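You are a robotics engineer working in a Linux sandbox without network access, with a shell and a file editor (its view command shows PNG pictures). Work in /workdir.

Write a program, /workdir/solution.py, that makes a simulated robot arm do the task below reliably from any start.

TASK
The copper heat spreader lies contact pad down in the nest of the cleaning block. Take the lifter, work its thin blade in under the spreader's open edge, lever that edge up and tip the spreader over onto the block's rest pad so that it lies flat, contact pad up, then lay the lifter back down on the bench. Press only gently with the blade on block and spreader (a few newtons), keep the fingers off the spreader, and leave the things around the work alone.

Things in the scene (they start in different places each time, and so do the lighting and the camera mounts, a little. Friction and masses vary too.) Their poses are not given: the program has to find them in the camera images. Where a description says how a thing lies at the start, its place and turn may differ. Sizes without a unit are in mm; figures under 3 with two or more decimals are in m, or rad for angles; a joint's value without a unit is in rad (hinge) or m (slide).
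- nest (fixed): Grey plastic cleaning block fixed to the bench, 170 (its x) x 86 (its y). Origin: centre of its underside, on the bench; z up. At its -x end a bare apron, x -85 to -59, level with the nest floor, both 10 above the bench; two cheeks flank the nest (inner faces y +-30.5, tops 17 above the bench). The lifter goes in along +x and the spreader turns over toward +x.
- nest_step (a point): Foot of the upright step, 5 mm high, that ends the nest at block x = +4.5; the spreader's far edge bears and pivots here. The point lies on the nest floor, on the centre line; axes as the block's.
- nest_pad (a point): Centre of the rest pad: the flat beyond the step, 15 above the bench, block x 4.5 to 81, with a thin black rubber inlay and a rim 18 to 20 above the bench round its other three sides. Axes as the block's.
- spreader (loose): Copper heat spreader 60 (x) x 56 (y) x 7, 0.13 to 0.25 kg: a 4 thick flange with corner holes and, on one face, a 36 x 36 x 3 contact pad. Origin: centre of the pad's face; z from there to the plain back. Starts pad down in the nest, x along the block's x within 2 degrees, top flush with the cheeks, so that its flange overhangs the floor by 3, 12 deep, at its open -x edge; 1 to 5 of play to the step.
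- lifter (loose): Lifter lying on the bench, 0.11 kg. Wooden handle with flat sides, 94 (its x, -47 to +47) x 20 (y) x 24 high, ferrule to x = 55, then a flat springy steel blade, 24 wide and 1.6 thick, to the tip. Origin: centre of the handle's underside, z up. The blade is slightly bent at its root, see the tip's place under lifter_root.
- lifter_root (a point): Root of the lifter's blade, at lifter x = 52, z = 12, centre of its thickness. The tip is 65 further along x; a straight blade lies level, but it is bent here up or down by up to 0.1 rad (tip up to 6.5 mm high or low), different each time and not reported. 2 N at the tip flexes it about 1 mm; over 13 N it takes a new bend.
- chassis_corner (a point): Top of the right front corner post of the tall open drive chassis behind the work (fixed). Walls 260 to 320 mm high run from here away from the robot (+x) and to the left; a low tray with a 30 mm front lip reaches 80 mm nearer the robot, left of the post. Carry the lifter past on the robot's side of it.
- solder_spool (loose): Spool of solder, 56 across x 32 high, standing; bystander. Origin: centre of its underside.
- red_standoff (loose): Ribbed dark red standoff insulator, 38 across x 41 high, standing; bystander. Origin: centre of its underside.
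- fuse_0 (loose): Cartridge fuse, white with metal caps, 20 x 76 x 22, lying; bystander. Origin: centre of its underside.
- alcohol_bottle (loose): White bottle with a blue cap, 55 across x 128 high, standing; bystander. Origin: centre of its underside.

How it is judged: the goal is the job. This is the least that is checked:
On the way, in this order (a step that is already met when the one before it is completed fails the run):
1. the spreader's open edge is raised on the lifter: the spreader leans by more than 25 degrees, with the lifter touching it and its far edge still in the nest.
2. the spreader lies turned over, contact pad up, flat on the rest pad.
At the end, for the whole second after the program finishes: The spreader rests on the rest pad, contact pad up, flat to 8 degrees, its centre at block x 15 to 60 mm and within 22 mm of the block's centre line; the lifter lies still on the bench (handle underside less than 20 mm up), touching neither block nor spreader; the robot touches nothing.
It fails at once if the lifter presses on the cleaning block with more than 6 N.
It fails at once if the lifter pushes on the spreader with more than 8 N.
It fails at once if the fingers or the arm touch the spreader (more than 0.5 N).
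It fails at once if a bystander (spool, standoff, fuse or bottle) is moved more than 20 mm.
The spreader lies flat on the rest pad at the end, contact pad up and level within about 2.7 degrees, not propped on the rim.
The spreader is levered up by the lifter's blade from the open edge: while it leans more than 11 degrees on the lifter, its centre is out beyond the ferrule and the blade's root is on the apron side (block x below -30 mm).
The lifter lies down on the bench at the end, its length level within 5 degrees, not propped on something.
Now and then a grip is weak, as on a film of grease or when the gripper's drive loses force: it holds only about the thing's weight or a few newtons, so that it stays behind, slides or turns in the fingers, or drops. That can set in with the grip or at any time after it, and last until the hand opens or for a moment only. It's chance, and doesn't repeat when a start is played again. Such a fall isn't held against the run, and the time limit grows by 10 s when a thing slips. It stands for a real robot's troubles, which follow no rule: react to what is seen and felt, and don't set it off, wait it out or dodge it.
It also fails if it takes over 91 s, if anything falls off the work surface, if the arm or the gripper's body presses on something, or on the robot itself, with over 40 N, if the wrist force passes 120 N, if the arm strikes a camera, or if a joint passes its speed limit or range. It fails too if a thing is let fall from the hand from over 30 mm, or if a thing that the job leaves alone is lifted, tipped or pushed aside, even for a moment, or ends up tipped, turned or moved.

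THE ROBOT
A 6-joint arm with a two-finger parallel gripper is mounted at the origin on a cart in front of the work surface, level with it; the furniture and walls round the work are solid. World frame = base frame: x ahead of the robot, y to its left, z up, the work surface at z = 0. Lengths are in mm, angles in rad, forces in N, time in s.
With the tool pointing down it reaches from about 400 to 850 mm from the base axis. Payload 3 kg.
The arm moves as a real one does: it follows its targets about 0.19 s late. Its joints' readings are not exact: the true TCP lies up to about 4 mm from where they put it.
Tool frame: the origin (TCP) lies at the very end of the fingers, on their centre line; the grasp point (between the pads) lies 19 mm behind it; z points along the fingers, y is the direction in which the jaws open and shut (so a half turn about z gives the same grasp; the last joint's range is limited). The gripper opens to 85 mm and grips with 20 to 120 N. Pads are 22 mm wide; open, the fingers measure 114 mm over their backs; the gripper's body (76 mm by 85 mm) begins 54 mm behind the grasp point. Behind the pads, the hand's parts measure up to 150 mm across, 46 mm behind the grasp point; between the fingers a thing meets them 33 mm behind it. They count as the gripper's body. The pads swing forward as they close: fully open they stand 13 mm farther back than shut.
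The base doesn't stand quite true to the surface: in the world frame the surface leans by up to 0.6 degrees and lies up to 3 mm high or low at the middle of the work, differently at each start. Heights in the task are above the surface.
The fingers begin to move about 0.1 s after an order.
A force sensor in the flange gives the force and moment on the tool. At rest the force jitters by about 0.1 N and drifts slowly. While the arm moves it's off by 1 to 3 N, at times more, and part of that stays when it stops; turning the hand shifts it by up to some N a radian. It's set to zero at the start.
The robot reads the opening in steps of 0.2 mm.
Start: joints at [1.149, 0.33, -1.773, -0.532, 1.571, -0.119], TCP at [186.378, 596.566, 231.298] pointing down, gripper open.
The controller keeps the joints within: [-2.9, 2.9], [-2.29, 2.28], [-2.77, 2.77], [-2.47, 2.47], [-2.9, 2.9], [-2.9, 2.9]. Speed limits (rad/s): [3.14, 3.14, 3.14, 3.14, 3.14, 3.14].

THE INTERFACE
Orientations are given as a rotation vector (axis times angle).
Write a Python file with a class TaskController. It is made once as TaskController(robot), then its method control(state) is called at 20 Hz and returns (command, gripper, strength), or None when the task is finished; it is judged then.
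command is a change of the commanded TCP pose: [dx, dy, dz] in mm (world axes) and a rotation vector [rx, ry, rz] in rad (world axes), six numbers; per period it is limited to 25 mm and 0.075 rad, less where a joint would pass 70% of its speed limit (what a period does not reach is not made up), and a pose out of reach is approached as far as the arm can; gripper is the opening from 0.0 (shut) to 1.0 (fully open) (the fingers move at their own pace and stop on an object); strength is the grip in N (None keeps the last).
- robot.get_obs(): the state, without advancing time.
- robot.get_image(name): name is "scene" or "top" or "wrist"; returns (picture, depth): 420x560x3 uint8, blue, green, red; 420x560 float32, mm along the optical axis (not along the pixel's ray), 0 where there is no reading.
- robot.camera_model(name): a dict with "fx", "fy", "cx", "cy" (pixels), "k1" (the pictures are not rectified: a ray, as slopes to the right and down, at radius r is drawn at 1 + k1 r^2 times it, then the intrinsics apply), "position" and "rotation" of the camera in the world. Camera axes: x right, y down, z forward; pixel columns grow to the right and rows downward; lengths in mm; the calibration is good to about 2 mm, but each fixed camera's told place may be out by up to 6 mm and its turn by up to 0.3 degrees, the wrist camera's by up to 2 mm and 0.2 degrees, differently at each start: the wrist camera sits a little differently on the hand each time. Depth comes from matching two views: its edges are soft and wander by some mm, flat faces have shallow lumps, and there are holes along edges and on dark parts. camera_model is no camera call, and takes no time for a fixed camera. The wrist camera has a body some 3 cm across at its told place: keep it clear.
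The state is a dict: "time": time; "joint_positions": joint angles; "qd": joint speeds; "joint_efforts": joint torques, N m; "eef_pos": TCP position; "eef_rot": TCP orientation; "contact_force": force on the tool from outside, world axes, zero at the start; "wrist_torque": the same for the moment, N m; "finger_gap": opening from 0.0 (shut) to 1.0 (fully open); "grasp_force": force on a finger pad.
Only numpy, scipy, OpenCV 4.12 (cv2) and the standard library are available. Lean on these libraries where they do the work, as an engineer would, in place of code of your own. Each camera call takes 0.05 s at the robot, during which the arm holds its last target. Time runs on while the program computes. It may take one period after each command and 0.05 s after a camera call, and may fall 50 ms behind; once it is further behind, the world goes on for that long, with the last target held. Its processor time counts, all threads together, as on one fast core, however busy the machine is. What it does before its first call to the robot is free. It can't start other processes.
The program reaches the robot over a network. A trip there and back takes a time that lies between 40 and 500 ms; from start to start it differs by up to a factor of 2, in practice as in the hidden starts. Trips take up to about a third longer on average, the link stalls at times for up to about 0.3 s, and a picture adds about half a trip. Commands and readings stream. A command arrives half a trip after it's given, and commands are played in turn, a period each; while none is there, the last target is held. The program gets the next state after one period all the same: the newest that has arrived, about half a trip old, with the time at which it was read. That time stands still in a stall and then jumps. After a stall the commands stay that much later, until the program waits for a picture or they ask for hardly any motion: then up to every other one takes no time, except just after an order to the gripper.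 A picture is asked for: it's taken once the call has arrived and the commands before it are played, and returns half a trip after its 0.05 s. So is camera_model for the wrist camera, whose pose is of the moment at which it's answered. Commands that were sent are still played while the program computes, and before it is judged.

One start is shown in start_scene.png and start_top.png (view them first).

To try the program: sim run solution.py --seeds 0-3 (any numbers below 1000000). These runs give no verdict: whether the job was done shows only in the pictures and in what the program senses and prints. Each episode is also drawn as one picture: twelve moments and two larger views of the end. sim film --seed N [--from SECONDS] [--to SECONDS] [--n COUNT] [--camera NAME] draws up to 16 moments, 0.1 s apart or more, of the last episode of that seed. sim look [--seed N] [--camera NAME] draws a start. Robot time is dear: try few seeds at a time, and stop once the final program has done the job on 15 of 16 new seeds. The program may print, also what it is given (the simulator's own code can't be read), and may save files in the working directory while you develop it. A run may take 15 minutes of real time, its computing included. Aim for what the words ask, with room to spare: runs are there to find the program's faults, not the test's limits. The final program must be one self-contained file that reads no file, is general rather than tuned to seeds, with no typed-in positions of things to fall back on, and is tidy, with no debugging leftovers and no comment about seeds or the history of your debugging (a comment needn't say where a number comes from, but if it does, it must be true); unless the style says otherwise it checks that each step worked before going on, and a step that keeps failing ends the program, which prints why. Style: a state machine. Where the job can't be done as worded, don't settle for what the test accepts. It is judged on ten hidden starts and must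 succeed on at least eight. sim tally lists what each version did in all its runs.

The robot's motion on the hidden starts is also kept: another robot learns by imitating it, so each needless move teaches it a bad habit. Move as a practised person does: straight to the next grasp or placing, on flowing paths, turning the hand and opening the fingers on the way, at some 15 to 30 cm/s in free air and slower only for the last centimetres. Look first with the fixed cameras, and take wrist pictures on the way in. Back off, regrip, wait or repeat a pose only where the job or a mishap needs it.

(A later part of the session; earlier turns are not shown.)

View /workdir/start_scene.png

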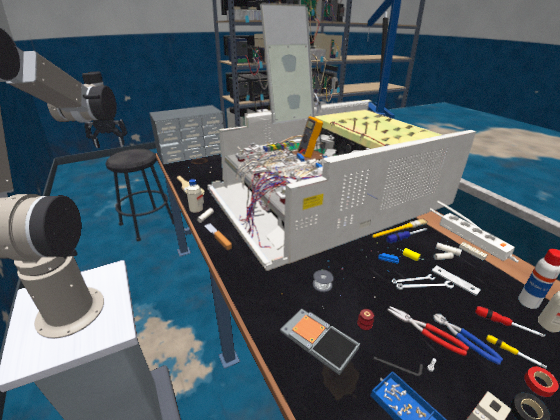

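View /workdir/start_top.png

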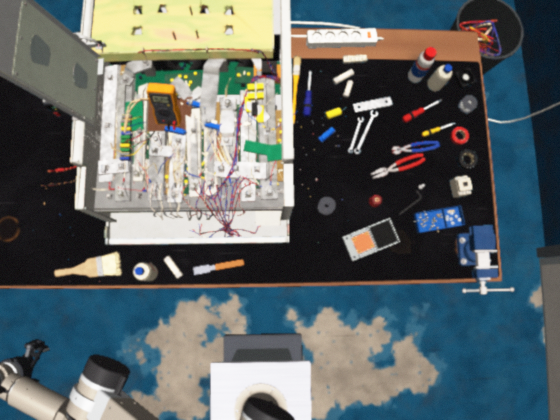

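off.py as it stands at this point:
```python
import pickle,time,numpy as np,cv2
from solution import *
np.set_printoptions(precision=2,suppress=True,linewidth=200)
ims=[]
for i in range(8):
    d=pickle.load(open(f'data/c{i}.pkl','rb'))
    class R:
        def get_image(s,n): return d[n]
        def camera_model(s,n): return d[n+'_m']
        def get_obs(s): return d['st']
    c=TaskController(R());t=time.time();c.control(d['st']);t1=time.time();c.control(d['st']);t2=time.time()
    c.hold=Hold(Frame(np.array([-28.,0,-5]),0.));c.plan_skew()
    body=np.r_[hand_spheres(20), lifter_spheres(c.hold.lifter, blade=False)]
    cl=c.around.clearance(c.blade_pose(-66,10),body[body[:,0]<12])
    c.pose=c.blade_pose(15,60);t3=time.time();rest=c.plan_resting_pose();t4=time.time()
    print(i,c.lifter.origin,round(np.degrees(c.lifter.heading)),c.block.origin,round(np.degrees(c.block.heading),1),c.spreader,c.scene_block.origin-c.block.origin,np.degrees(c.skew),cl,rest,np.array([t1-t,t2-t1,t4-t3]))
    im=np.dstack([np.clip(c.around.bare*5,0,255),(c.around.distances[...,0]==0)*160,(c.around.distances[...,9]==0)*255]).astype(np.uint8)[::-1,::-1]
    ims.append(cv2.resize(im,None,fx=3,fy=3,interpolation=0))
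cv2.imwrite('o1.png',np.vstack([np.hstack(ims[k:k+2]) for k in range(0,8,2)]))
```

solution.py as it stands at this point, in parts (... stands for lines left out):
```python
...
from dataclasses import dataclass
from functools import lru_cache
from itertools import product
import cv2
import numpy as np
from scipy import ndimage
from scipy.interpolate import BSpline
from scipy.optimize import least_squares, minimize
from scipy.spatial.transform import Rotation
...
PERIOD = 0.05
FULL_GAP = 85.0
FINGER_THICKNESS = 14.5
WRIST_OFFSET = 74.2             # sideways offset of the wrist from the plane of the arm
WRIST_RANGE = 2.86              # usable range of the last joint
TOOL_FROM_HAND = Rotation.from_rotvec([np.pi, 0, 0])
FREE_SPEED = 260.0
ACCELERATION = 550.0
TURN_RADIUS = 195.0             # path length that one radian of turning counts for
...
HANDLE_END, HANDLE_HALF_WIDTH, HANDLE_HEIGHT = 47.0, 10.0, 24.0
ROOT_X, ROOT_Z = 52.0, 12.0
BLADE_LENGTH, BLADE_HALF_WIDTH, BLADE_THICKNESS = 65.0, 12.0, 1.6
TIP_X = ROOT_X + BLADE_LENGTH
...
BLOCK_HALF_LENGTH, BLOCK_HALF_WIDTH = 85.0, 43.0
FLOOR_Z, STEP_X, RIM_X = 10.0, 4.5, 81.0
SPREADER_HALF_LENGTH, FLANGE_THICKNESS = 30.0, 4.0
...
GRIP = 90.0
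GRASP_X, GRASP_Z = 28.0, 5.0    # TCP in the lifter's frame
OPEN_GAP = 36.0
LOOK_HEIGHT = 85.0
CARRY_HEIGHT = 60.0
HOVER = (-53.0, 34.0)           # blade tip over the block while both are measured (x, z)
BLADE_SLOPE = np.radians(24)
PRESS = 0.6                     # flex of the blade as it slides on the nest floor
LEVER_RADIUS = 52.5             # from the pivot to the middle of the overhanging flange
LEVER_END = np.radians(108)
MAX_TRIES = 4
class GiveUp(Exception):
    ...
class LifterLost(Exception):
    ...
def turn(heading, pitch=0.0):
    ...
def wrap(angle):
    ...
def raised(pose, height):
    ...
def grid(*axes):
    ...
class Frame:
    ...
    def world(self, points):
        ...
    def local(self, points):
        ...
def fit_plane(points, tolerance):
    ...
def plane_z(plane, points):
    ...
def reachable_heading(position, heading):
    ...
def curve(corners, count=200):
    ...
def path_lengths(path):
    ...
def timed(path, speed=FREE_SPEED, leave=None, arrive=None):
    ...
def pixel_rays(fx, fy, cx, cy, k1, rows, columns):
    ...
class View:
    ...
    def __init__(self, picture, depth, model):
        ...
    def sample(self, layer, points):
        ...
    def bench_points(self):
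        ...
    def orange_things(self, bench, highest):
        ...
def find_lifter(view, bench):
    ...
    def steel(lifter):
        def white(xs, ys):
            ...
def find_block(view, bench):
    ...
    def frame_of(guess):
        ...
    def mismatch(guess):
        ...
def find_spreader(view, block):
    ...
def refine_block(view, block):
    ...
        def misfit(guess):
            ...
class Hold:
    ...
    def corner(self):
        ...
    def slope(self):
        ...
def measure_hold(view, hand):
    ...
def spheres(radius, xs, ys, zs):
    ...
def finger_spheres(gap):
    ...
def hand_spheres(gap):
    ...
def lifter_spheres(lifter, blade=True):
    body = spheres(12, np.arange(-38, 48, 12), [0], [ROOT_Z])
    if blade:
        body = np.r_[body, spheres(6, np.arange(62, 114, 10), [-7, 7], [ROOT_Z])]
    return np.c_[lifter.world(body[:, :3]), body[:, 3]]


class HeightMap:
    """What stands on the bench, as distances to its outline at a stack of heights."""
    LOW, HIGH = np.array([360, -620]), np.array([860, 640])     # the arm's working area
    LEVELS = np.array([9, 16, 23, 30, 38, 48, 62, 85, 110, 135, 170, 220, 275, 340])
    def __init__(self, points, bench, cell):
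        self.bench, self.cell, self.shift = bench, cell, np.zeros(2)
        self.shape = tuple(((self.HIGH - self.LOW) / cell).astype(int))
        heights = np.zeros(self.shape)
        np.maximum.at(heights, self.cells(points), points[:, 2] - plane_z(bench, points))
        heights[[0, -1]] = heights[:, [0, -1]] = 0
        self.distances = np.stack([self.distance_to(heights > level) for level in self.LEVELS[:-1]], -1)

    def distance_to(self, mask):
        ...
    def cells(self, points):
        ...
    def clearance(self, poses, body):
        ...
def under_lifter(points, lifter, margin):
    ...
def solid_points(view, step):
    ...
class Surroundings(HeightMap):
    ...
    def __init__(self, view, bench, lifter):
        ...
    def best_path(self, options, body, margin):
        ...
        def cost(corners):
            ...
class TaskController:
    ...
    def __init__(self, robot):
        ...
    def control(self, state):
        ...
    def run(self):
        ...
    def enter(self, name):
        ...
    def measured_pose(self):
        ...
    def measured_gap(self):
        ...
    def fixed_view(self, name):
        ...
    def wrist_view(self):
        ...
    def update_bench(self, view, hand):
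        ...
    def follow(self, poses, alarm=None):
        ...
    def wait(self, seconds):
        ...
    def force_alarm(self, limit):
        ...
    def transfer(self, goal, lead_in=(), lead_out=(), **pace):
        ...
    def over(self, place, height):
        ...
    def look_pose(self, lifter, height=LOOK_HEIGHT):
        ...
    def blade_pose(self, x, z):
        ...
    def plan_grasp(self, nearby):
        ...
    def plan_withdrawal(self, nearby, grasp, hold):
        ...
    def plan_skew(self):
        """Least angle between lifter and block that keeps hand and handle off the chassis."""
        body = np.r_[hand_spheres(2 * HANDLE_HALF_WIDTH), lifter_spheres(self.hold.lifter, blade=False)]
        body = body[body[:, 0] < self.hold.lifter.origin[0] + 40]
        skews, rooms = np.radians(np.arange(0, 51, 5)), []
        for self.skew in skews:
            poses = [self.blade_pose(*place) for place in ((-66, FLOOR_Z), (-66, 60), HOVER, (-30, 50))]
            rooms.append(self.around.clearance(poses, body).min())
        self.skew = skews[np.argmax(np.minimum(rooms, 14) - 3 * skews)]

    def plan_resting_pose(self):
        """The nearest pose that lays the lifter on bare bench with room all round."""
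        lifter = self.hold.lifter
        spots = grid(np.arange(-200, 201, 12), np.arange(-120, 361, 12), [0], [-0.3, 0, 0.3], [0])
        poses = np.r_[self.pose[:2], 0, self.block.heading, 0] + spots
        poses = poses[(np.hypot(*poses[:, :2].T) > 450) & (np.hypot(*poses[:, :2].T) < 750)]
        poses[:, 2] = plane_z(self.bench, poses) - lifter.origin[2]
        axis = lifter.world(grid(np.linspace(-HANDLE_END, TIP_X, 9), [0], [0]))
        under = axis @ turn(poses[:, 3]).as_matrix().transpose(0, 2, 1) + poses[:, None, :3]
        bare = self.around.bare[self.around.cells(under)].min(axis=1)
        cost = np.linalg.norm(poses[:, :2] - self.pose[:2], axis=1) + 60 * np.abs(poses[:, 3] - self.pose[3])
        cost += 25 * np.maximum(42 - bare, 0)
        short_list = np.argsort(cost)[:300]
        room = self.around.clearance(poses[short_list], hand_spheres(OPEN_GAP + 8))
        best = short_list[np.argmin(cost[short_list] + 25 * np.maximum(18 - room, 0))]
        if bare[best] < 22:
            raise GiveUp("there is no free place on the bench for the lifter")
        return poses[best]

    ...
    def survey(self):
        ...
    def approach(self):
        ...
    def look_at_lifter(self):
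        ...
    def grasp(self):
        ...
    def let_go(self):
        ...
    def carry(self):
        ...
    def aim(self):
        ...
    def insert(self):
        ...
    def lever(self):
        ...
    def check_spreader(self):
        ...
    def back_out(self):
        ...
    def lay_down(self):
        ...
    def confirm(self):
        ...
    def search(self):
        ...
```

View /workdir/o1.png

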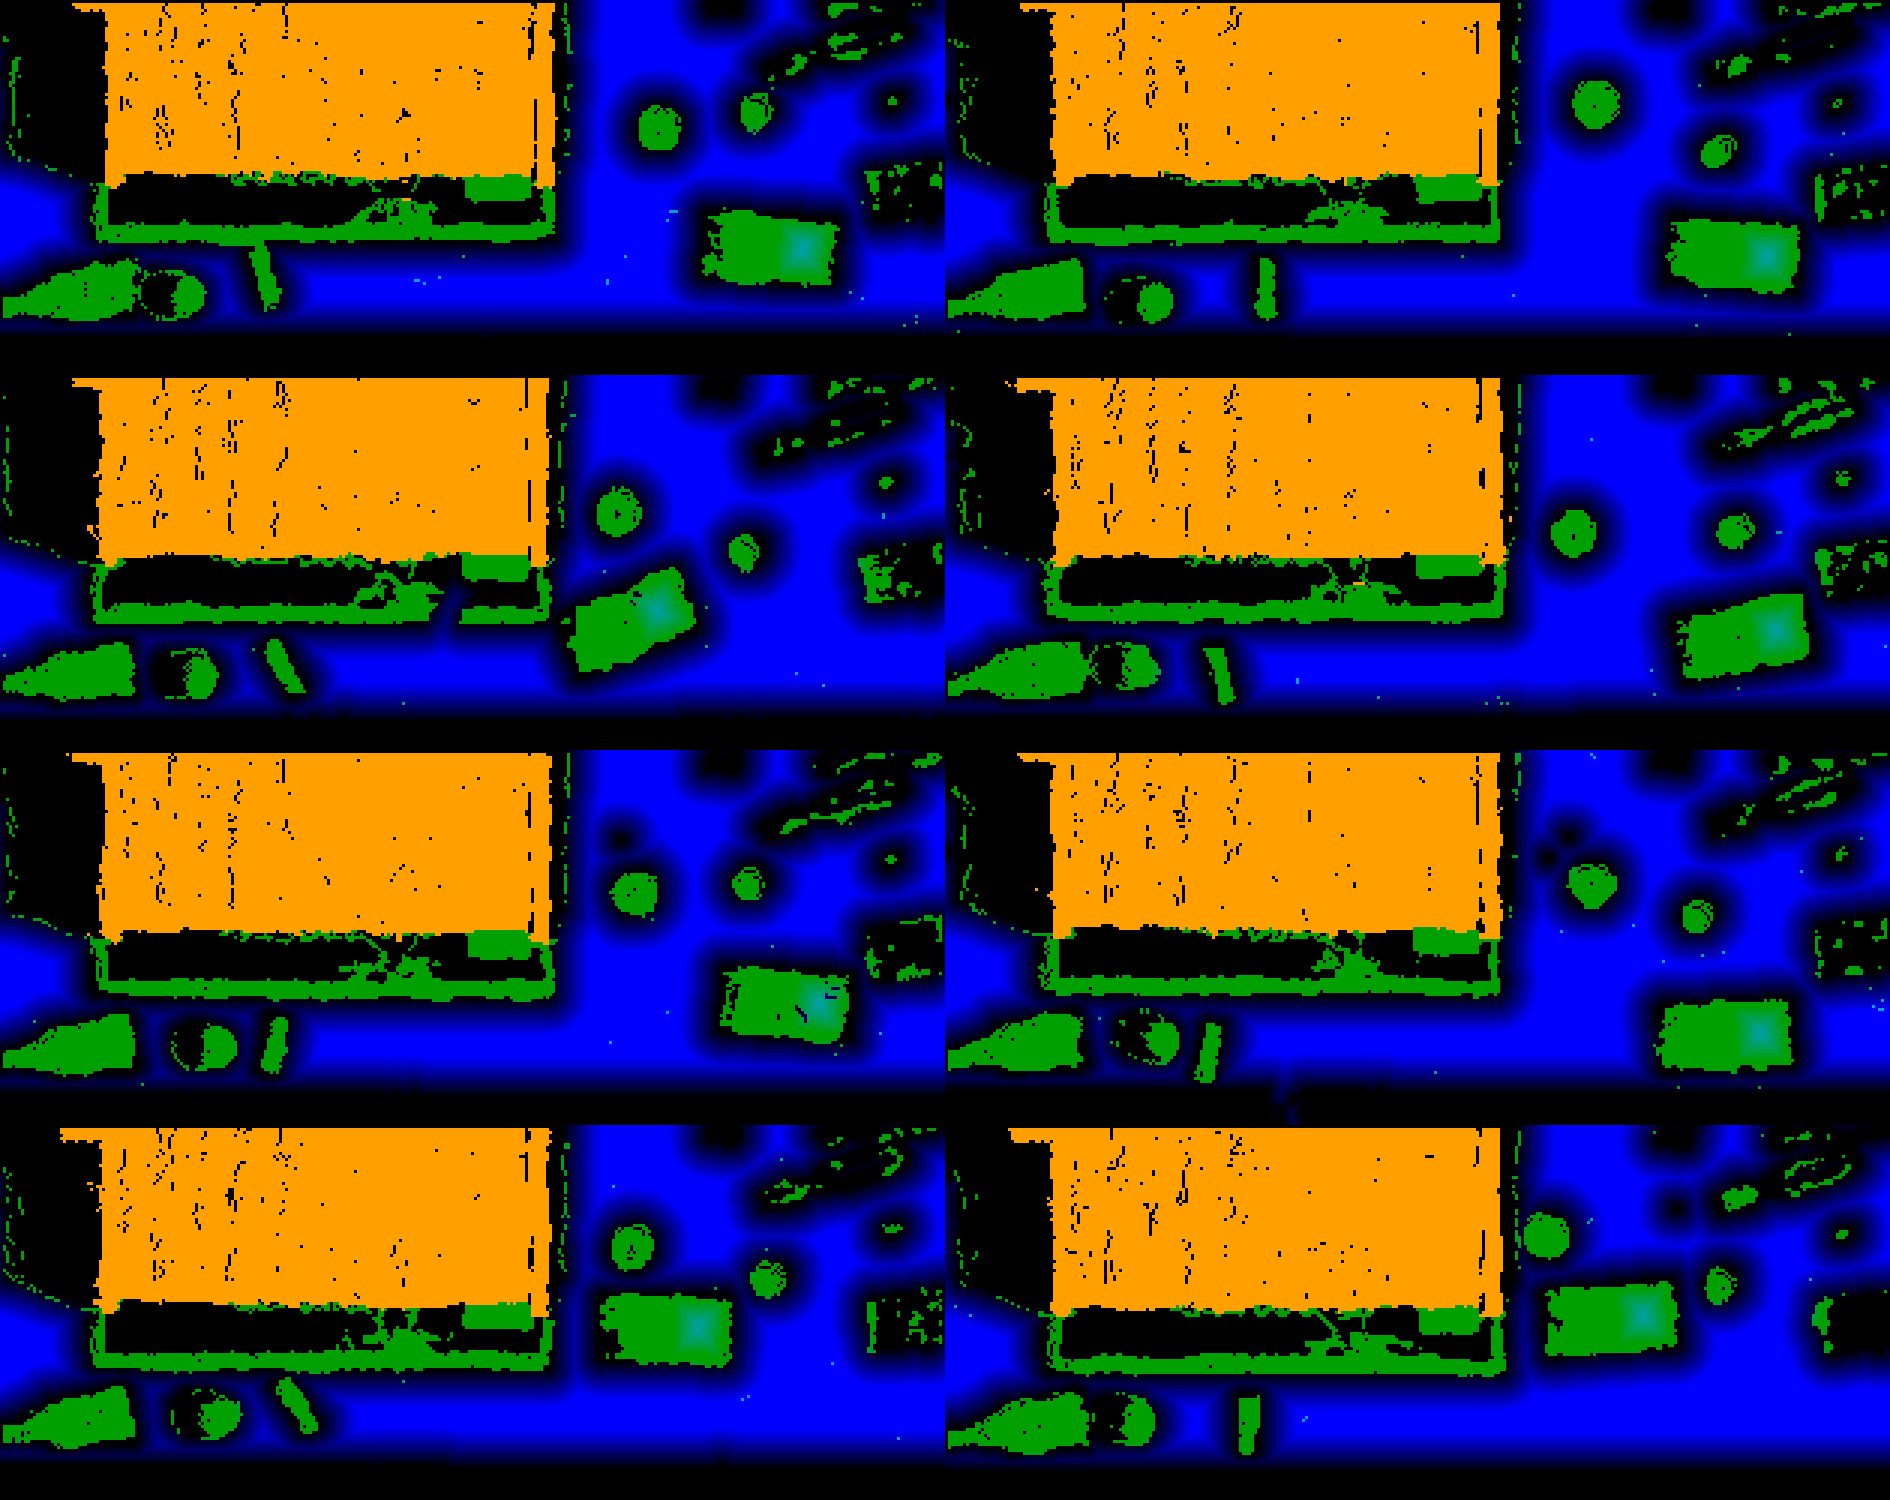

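```bash
cd /workdir; python3 - <<'E'
s=open('solution.py').read()
s=s.replace('''        body = np.r_[hand_spheres(2 * HANDLE_HALF_WIDTH), lifter_spheres(self.hold.lifter, blade=False)]
        body = body[body[:, 0] < self.hold.lifter.origin[0] + 40]
''','''        hand = hand_spheres(2 * HANDLE_HALF_WIDTH)
        handle = lifter_spheres(self.hold.lifter, blade=False)
        handle = handle[handle[:, 0] < 0]
        hand[hand[:, 2] > 25, 3] += 12
''').replace("rooms.append(self.around.clearance(poses, body).min())","rooms.append(self.around.clearance(poses, np.r_[hand, handle]).min())").replace("np.minimum(rooms, 14) - 3 * skews","np.minimum(rooms, 3) - 3 * skews")
s=s.replace("LEVELS = np.array([9, 16, 23, 30, 38, 48, 62, 85,","LEVELS = np.array([9, 16, 21, 26, 31, 38, 48, 62, 85,")
s=s.replace('''        heights[[0, -1]] =''','''        labels, _ = ndimage.label(heights > self.LEVELS[0], np.ones((3, 3)))
        heights[np.bincount(labels.ravel())[labels] < 5] = 0
        heights[[0, -1]] =''')
s=s.replace("cost += 25 * np.maximum(42 - bare, 0)","cost += 25 * np.maximum(42 - bare, 0) + 2 * np.maximum(poses[:, 0] - self.block.origin[0], 0)")
open('solution.py','w').write(s)
s=open('off.py').read()
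s=s.replace("    c.pose=c.blade","""    if i>5:
        for sk in range(0,51,10):
            c.skew=np.radians(sk);P=[c.blade_pose(*p) for p in ((-66,10),(-66,60),HOVER)]
            r=np.array([c.around.clearance(P,b[None]).min() for b in body]);k=np.argsort(r);hi=[j for j in k if body[j,2]>25][0]
            print('  ',sk,P[0],r[k[0]],body[k[0]],r[hi],body[hi])
        c.plan_skew()
    c.pose=c.blade""")
open('off.py','w').write(s)
E
python3 off.py; sim run dev.py --seeds 2
```

```text
0 [485.36 188.04  -1.86] -102 [ 526.45 -385.58   -4.21] -93.5 [-28.65   0.61  17.  ] [-7.36  2.78 -1.05] 0.0 [54.52] [ 462.69 -184.88    2.44   -1.63    0.  ] [0.21 0.02 0.01]
1 [463.95  94.9    9.62] -68 [ 519.08 -409.77    6.76] -95.8 [-27.6    1.55  17.  ] [-5.55 -4.49 -1.5 ] 0.0 [53.32] [ 458.   -209.29   12.99   -1.67    0.  ] [0.14 0.02 0.01]
2 [469.31  80.29  -0.77] -29 [ 526.58 -196.93   -2.38] -67.4 [-29.33   0.33  17.  ] [  4.29 -11.46   4.49] 0.0 [38.93] [468.14  10.61   3.86  -1.48   0.  ] [0.14 0.01 0.01]
3 [447.59   5.98  -3.17] 71 [ 506.85 -422.54   -2.35] -78.5 [-29.56  -0.08  17.  ] [-0.18  5.91 -4.94] 0.0 [58.92] [ 497.1  -199.1     2.39   -1.37    0.  ] [0.14 0.02 0.01]
4 [447.72 -22.16  -2.63] 91 [ 519.6  -406.47   -0.75] -93.9 [-27.    -0.06  17.  ] [ 2.42 -4.26  3.33] 0.0 [58.78] [ 444.34 -217.8     4.74   -1.64    0.  ] [0.14 0.02 0.01]
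5 [469.29 194.33  -1.4 ] -172 [ 476.98 -400.4    -6.08] -87.6 [-29.13  -0.    17.  ] [ 0.06 -1.36  2.49] 0.0 [44.55] [ 466.09 -175.63    0.95   -1.53    0.  ] [0.14 0.02 0.01]
   0 [587.48 -96.18  35.95  -1.58   0.42] -7.364924722114484 [-42.   0.   7.  12.] 4.75 [-5.   17.25 30.    7.25]
   10 [576.24 -95.24  35.95  -1.41   0.42] 0.7875995635986328 [ 0. 32. 48. 16.] 0.7875995635986328 [ 0. 32. 48. 16.]
   20 [562.07 -96.83  35.95  -1.23   0.42] -5.0 [ 0. 50. 70. 21.] -5.0 [ 0. 50. 70. 21.]
   30 [ 547.9  -100.95   35.95   -1.06    0.42] -13.0 [ 0. 50. 70. 21.] -13.0 [ 0. 50. 70. 21.]
   40 [ 534.65 -107.46   35.95   -0.88    0.42] -8.212400436401367 [ 0. 50. 70. 21.] -8.212400436401367 [ 0. 50. 70. 21.]
   50 [ 522.74 -116.17   35.95   -0.71    0.42] 2.175199508666992 [ 0. 50. 92. 21.] 2.175199508666992 [ 0. 50. 92. 21.]
6 [458.41  15.27  -6.53] 71 [ 585.72 -246.     -4.59] -90.7 [-28.68  -0.52  17.  ] [-0.89 -6.57  4.12] 0.0 [-7.36] [ 482.53 -177.17   -0.59   -1.58    0.  ] [0.13 0.02 0.01]
   0 [586.45 -96.91  43.55  -1.49   0.42] -8.0 [ 0. 32. 48. 16.] -8.0 [ 0. 32. 48. 16.]
   10 [575.18 -97.    43.55  -1.32   0.42] -13.0 [ 0. 50. 70. 21.] -13.0 [ 0. 50. 70. 21.]
   20 [561.22 -99.89  43.55  -1.14   0.42] -21.0 [ 0. 50. 70. 21.] -21.0 [ 0. 50. 70. 21.]
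   30 [ 547.48 -105.29   43.55   -0.97    0.42] -21.0 [ 0. 50. 70. 21.] -21.0 [ 0. 50. 70. 21.]
   40 [ 534.89 -112.99   43.55   -0.79    0.42] -12.212400436401367 [ 0. 50. 92. 21.] -12.212400436401367 [ 0. 50. 92. 21.]
   50 [ 523.82 -122.76   43.55   -0.62    0.42] -0.2124004364013672 [ 0. 50. 92. 21.] -0.2124004364013672 [ 0. 50. 92. 21.]
7 [499.07 -19.67   0.76] 99 [ 598.47 -246.25    3.01] -85.4 [-28.12  -0.56  17.  ] [ 4.91  8.2  -2.34] 50.0 [-0.21] [ 474.32 -203.5     7.87   -1.19    0.  ] [0.15 0.02 0.01]
seed 2: ran (21.62 s, 0.27 s of it while the program computed)
  peaks (forces smoothed over 0.04 s; joint_speed as a share of its limit): {'wrist_N': 8.71, 'joint_speed': 0.48}
  printed:
    0.0 survey [186.29 596.34 230.73   1.27   0.  ] 
    1.1 approach [186.29 596.34 230.73   1.27   0.  ] 
    4.0 look_at_lifter [482.15 173.4   85.95  -1.77  -0.  ] 
    4.7 grasp [482.15 173.4   85.95  -1.77  -0.  ] hold [-28.  -0.  -5.] slide [-0.  0.] shift [-1.51 -2.35] lifter Frame(origin=array([483.75, 186.74,   3.56]), heading=np.float64(-1.7707727237225903), pitch=np.float64(0.006145600545491377))
    6.5 carry [478.18 159.27   8.39  -1.77   0.01] 
    9.1 aim [ 533.32 -251.32   66.05   -1.63    0.42] 
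    9.9 insert [ 533.32 -251.32   66.05   -1.63    0.42] skew 0 Hold(lifter=Frame(origin=array([-28.48,  -0.29,  -5.99]), heading=0.0, pitch=np.float64(0.0034169570149083154)), bend=np.float64(-0.08136115929268212)) Frame(origin=array([ 524.09, -388.44,    0.91]), heading=np.float64(-1.6319696350132338), pitch=0.0) [-28.59   0.54  17.  ]
    13.4 lever [ 532.41 -257.46   43.58   -1.63    0.5 ] 
    16.0 lay_down [ 528.44 -322.26   92.71   -1.63    0.5 ] [24.05  0.56 20.03]
    19.6 confirm [ 461.18 -166.28   85.97   -1.63    0.  ] 
    Done: the spreader lies turned over on the rest pad and the lifter on the bench.
    log 4083_561
seed 2 drawn, picture: /workdir/pics/film_10_2.png
1 run
```

View /workdir/pics/film_10_2.png

```bash
cd /workdir; cat > tr.py <<'E'
import sys,pickle,numpy as np,cv2
from solution import *
np.set_printoptions(precision=2,suppress=True,linewidth=200,sign=' ')
log,pics,block=pickle.load(open(f'data/r{sys.argv[1]}.pkl','rb'))
tags=sys.argv[2].split(',');n=int(sys.argv[3]) if len(sys.argv)>3 else 2
R=turn(block.heading).inv()
L=[l for l in log if l[2] in tags]
for i in range(0,len(L)-n+1,n):
    c=L[i:i+n];st,p,tag,tip=c[-1]
    print('%.2f'%st['time'],tag,tip if tip is not None else st['eef_pos'],'F',R.apply(np.mean([l[0]['contact_force'] for l in c],0)),'T',np.round(R.apply(np.mean([l[0]['wrist_torque'] for l in c],0))*1000),'%.1f %.0f'%(st['finger_gap']*85,st['grasp_force']))
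ims=[p[2] for p in pics if p[0]=='wrist']+[cv2.resize(p[2][270:410,240:427],(560,420),interpolation=2) for p in pics if p[0]=='scene'][1:]
ims+=[ims[0]*0]*(-len(ims)%3)
cv2.imwrite('o1.png',np.vstack([np.hstack(ims[k:k+3]) for k in range(0,len(ims),3)]))
E
python3 tr.py 4083_561 insert,lever
```

View /workdir/o1.png

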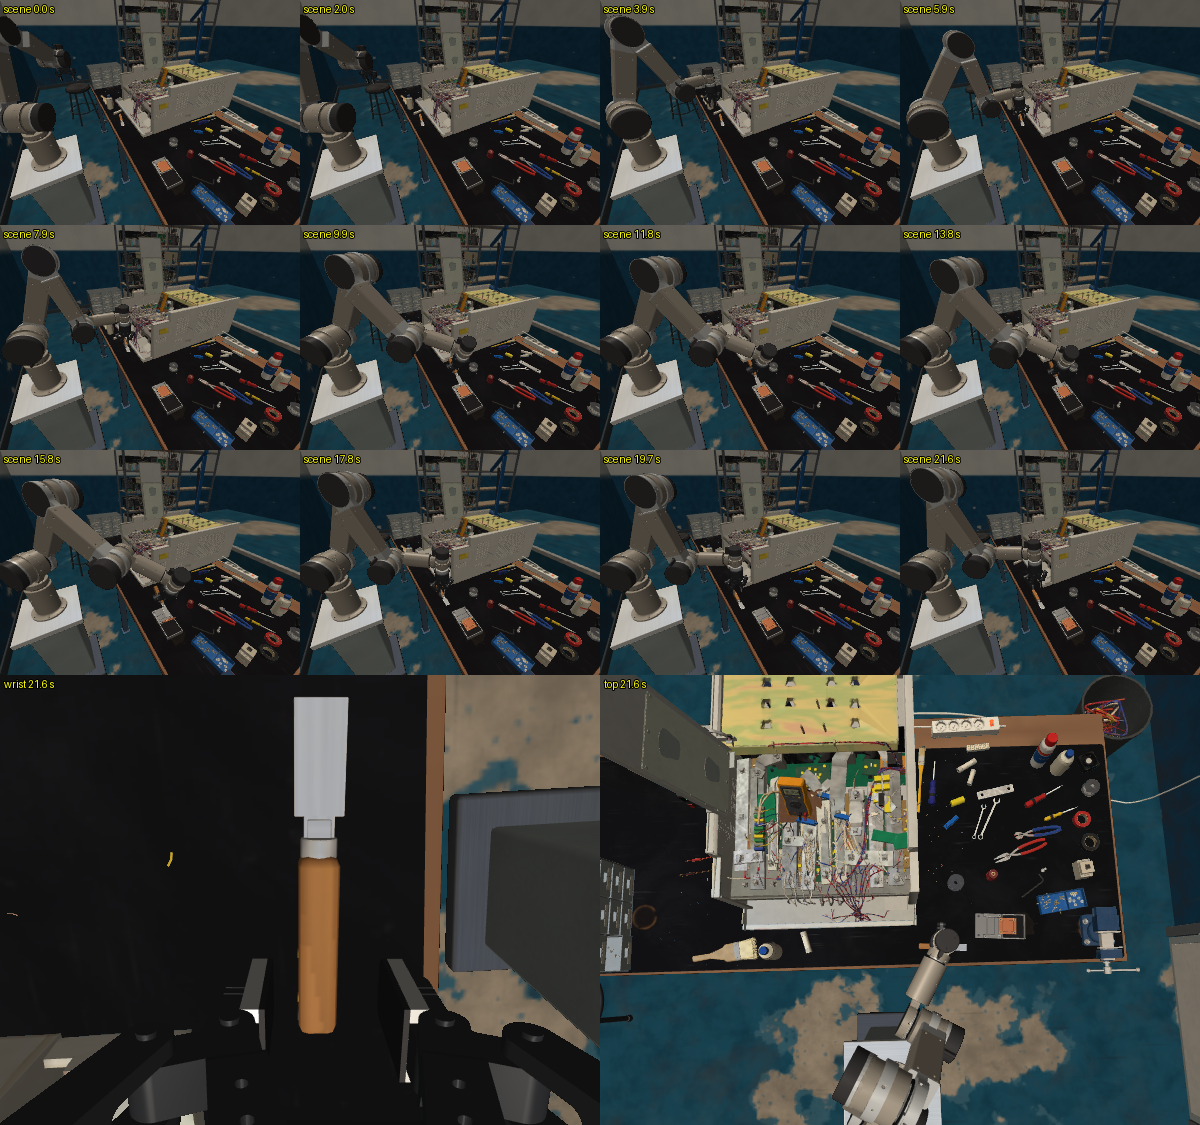

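```text
9.96 insert [-52.95 -11.29  39.08] F [-0.39 -3.18 -0.46] T [  14. -394.  -14.] 17.9 88
10.05 insert [-52.93 -11.28  39.07] F [-0.42 -3.44 -0.56] T [  25. -385.  -12.] 17.9 88
10.17 insert [-52.91 -11.28  39.07] F [-0.49 -3.47 -0.52] T [  23. -389.  -15.] 17.9 88
10.26 insert [-52.9  -11.29  39.06] F [-0.4  -3.48 -0.54] T [  29. -382.  -14.] 17.9 88
10.36 insert [-53.06 -11.63  38.6 ] F [-0.27 -3.06 -0.57] T [  27. -400.  -18.] 17.9 88
10.47 insert [-55.97 -11.66  36.06] F [-0.04 -3.73 -0.78] T [  15. -404.   -1.] 17.9 88
10.56 insert [-60.2  -11.75  31.9 ] F [ 0.07 -3.08 -0.68] T [  23. -411.   -7.] 17.9 88
10.62 insert [-63.25 -11.86  28.13] F [-0.05 -2.72 -1.04] T [  16. -419.   -4.] 17.9 88
10.73 insert [-66.33 -12.02  22.42] F [-0.81 -2.5  -0.95] T [  16. -441.    1.] 17.9 88
10.87 insert [-68.27 -13.06  16.86] F [ 0.18 -3.04 -0.8 ] T [  24. -446.   -3.] 17.9 88
10.95 insert [-69.   -13.8   14.33] F [ 0.41 -2.82 -1.01] T [ -10. -455.    7.] 17.9 88
11.03 insert [-68.49 -13.09  13.47] F [ 0.53 -2.59 -0.84] T [  16. -460.   -6.] 17.9 88
11.17 insert [-67.85 -12.37  12.32] F [-0.34 -3.15 -0.39] T [  10. -452.  -10.] 17.9 88
11.26 insert [-67.48 -12.24  11.43] F [-0.46 -2.98 -0.27] T [   7. -457.  -20.] 17.9 88
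11.34 insert [-67.17 -12.46  10.49] F [-0.31 -3.13 -0.28] T [   5. -459.  -12.] 17.9 88
11.45 insert [-66.14 -12.18  10.13] F [-0.19 -3.71 -0.36] T [ -18. -435.    9.] 17.9 88
11.57 insert [-65.32 -11.89  10.12] F [-0.03 -3.41 -0.66] T [  28. -442.  -12.] 17.9 88
11.66 insert [-65.08 -11.81  10.11] F [-0.5  -3.31 -0.65] T [  12. -446.   -7.] 17.9 88
11.76 insert [-64.98 -11.77  10.11] F [-0.28 -3.18 -0.57] T [  13. -437.  -12.] 17.9 88
11.85 insert [-64.95 -11.76  10.11] F [-0.41 -3.04 -0.42] T [  19. -429.  -11.] 17.9 88
11.96 insert [-64.93 -11.75  10.11] F [-0.44 -3.09 -0.54] T [   2. -441.   -8.] 17.9 88
12.06 insert [-64.94 -11.75  10.1 ] F [-0.24 -3.15 -0.55] T [   7. -431.  -16.] 17.9 88
12.16 insert [-64.93 -11.74  10.11] F [-0.37 -3.09 -0.61] T [   2. -426.  -23.] 17.9 88
12.25 insert [-64.93 -11.75  10.1 ] F [-0.37 -2.95 -0.56] T [  -2. -430.  -19.] 17.9 88
12.35 insert [-64.93 -11.74  10.11] F [-0.25 -2.9  -0.6 ] T [  14. -429.  -17.] 17.9 88
12.46 insert [-64.93 -11.74  10.11] F [-0.31 -2.83 -0.56] T [   1. -441.    8.] 17.9 88
12.57 insert [-64.94 -11.74  10.11] F [-0.18 -2.97 -0.69] T [  14. -439.   -5.] 17.9 88
12.66 insert [-64.93 -11.74  10.11] F [-0.25 -3.1  -0.57] T [  14. -424.   -6.] 17.9 88
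12.75 insert [-64.12 -11.15  10.69] F [-0.9  -2.62 -0.84] T [  19. -424.  -10.] 17.9 88
12.84 insert [-62.51 -10.71  10.88] F [-1.02 -3.25 -0.95] T [  11. -444.  -19.] 17.9 88
12.95 insert [-60.32 -10.17  11.32] F [-0.25 -2.93 -0.99] T [  30. -450.  -19.] 17.9 88
13.07 insert [-58.93 -11.01  10.72] F [-0.86 -2.84 -1.49] T [  22. -457.  -24.] 17.9 88
13.16 insert [-57.68 -11.31  10.5 ] F [-0.47 -2.72 -1.  ] T [  18. -448.  -17.] 17.9 88
13.26 insert [-56.29 -11.52  10.32] F [-1.14 -3.31 -1.  ] T [  29. -390.  -12.] 17.9 88
13.36 insert [-54.78 -11.65  10.24] F [-1.19 -3.17 -0.81] T [  15. -400.  -22.] 17.9 88
13.44 lever [-53.51 -11.72  10.19] F [-0.74 -3.34 -0.85] T [  10. -350.  -14.] 17.9 88
13.56 lever [-51.69 -11.78  10.14] F [-1.22 -3.41 -0.66] T [  20. -351.  -14.] 17.9 88
13.64 lever [-50.46 -11.82  10.12] F [-1.18 -2.89 -0.85] T [  26. -348.  -24.] 17.9 88
13.76 lever [-49.39 -11.87  10.11] F [-1.16 -2.52 -1.27] T [  19. -352.  -16.] 17.9 88
13.87 lever [-49.09 -11.95  10.12] F [-1.32 -2.32 -1.27] T [  41. -352.   -9.] 17.9 88
13.96 lever [-49.26 -12.35   9.86] F [-1.17 -1.97 -1.08] T [  79. -418.  -23.] 17.9 88
14.05 lever [-49.75 -13.07   9.33] F [-0.53 -2.33 -0.5 ] T [ 115. -447.  -23.] 17.9 88
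14.16 lever [-49.89 -13.43  11.39] F [-0.59 -1.88 -1.39] T [  24. -440.  -17.] 17.9 88
14.27 lever [-49.18 -12.89  16.36] F [-1.12 -3.36 -2.51] T [  22. -397.  -15.] 17.9 88
14.35 lever [-48.3  -12.38  20.92] F [-0.97 -3.06 -2.32] T [  -3. -413.  -16.] 17.9 88
14.46 lever [-46.58 -12.23  26.94] F [-0.89 -2.86 -2.29] T [   6. -399.  -14.] 17.9 88
14.56 lever [-44.6  -12.05  32.33] F [-1.07 -3.32 -2.61] T [  12. -422.   -7.] 17.9 88
14.67 lever [-41.88 -11.96  37.77] F [-1.56 -2.84 -1.69] T [  13. -408.  -22.] 17.9 88
14.77 lever [-38.83 -11.91  42.4 ] F [-1.14 -3.05 -2.08] T [  17. -383.   -6.] 17.9 88
14.87 lever [-35.28 -11.88  46.62] F [-0.9  -3.14 -2.02] T [  19. -377.  -12.] 17.9 88
14.97 lever [-31.26 -11.87  50.35] F [-1.09 -3.58 -1.47] T [  14. -383.  -18.] 17.9 88
15.07 lever [-26.85 -11.87  53.57] F [-1.11 -3.72 -1.27] T [  31. -390.  -33.] 17.9 88
15.16 lever [-22.5  -11.86  56.08] F [-1.66 -4.1  -1.49] T [  23. -387.  -32.] 17.9 88
15.26 lever [-17.34 -11.7   58.94] F [-1.59 -3.23 -2.01] T [  33. -414.  -20.] 17.9 88
15.34 lever [-12.69 -11.33  61.65] F [-1.41 -3.28 -0.63] T [  16. -426.  -32.] 17.9 88
15.44 lever [ -6.8  -10.69  65.02] F [-1.35 -3.08 -0.34] T [  33. -442.  -14.] 17.9 88
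15.55 lever [ -1.11 -10.94  64.79] F [-1.25 -3.52 -0.45] T [  23. -450.  -30.] 17.9 88
15.67 lever [  4.85 -11.41  63.01] F [-1.1  -2.8  -0.76] T [  16. -454.  -30.] 17.9 88
15.76 lever [  9.44 -11.64  61.6 ] F [-0.96 -2.91 -0.89] T [  28. -462.  -21.] 17.9 88
15.86 lever [ 13.21 -11.83  60.37] F [-1.18 -3.37 -0.68] T [  16. -474.  -27.] 17.7 89
15.96 lever [ 15.04 -11.9   59.71] F [-1.36 -2.83 -0.45] T [  21. -466.  -26.] 17.7 90
```

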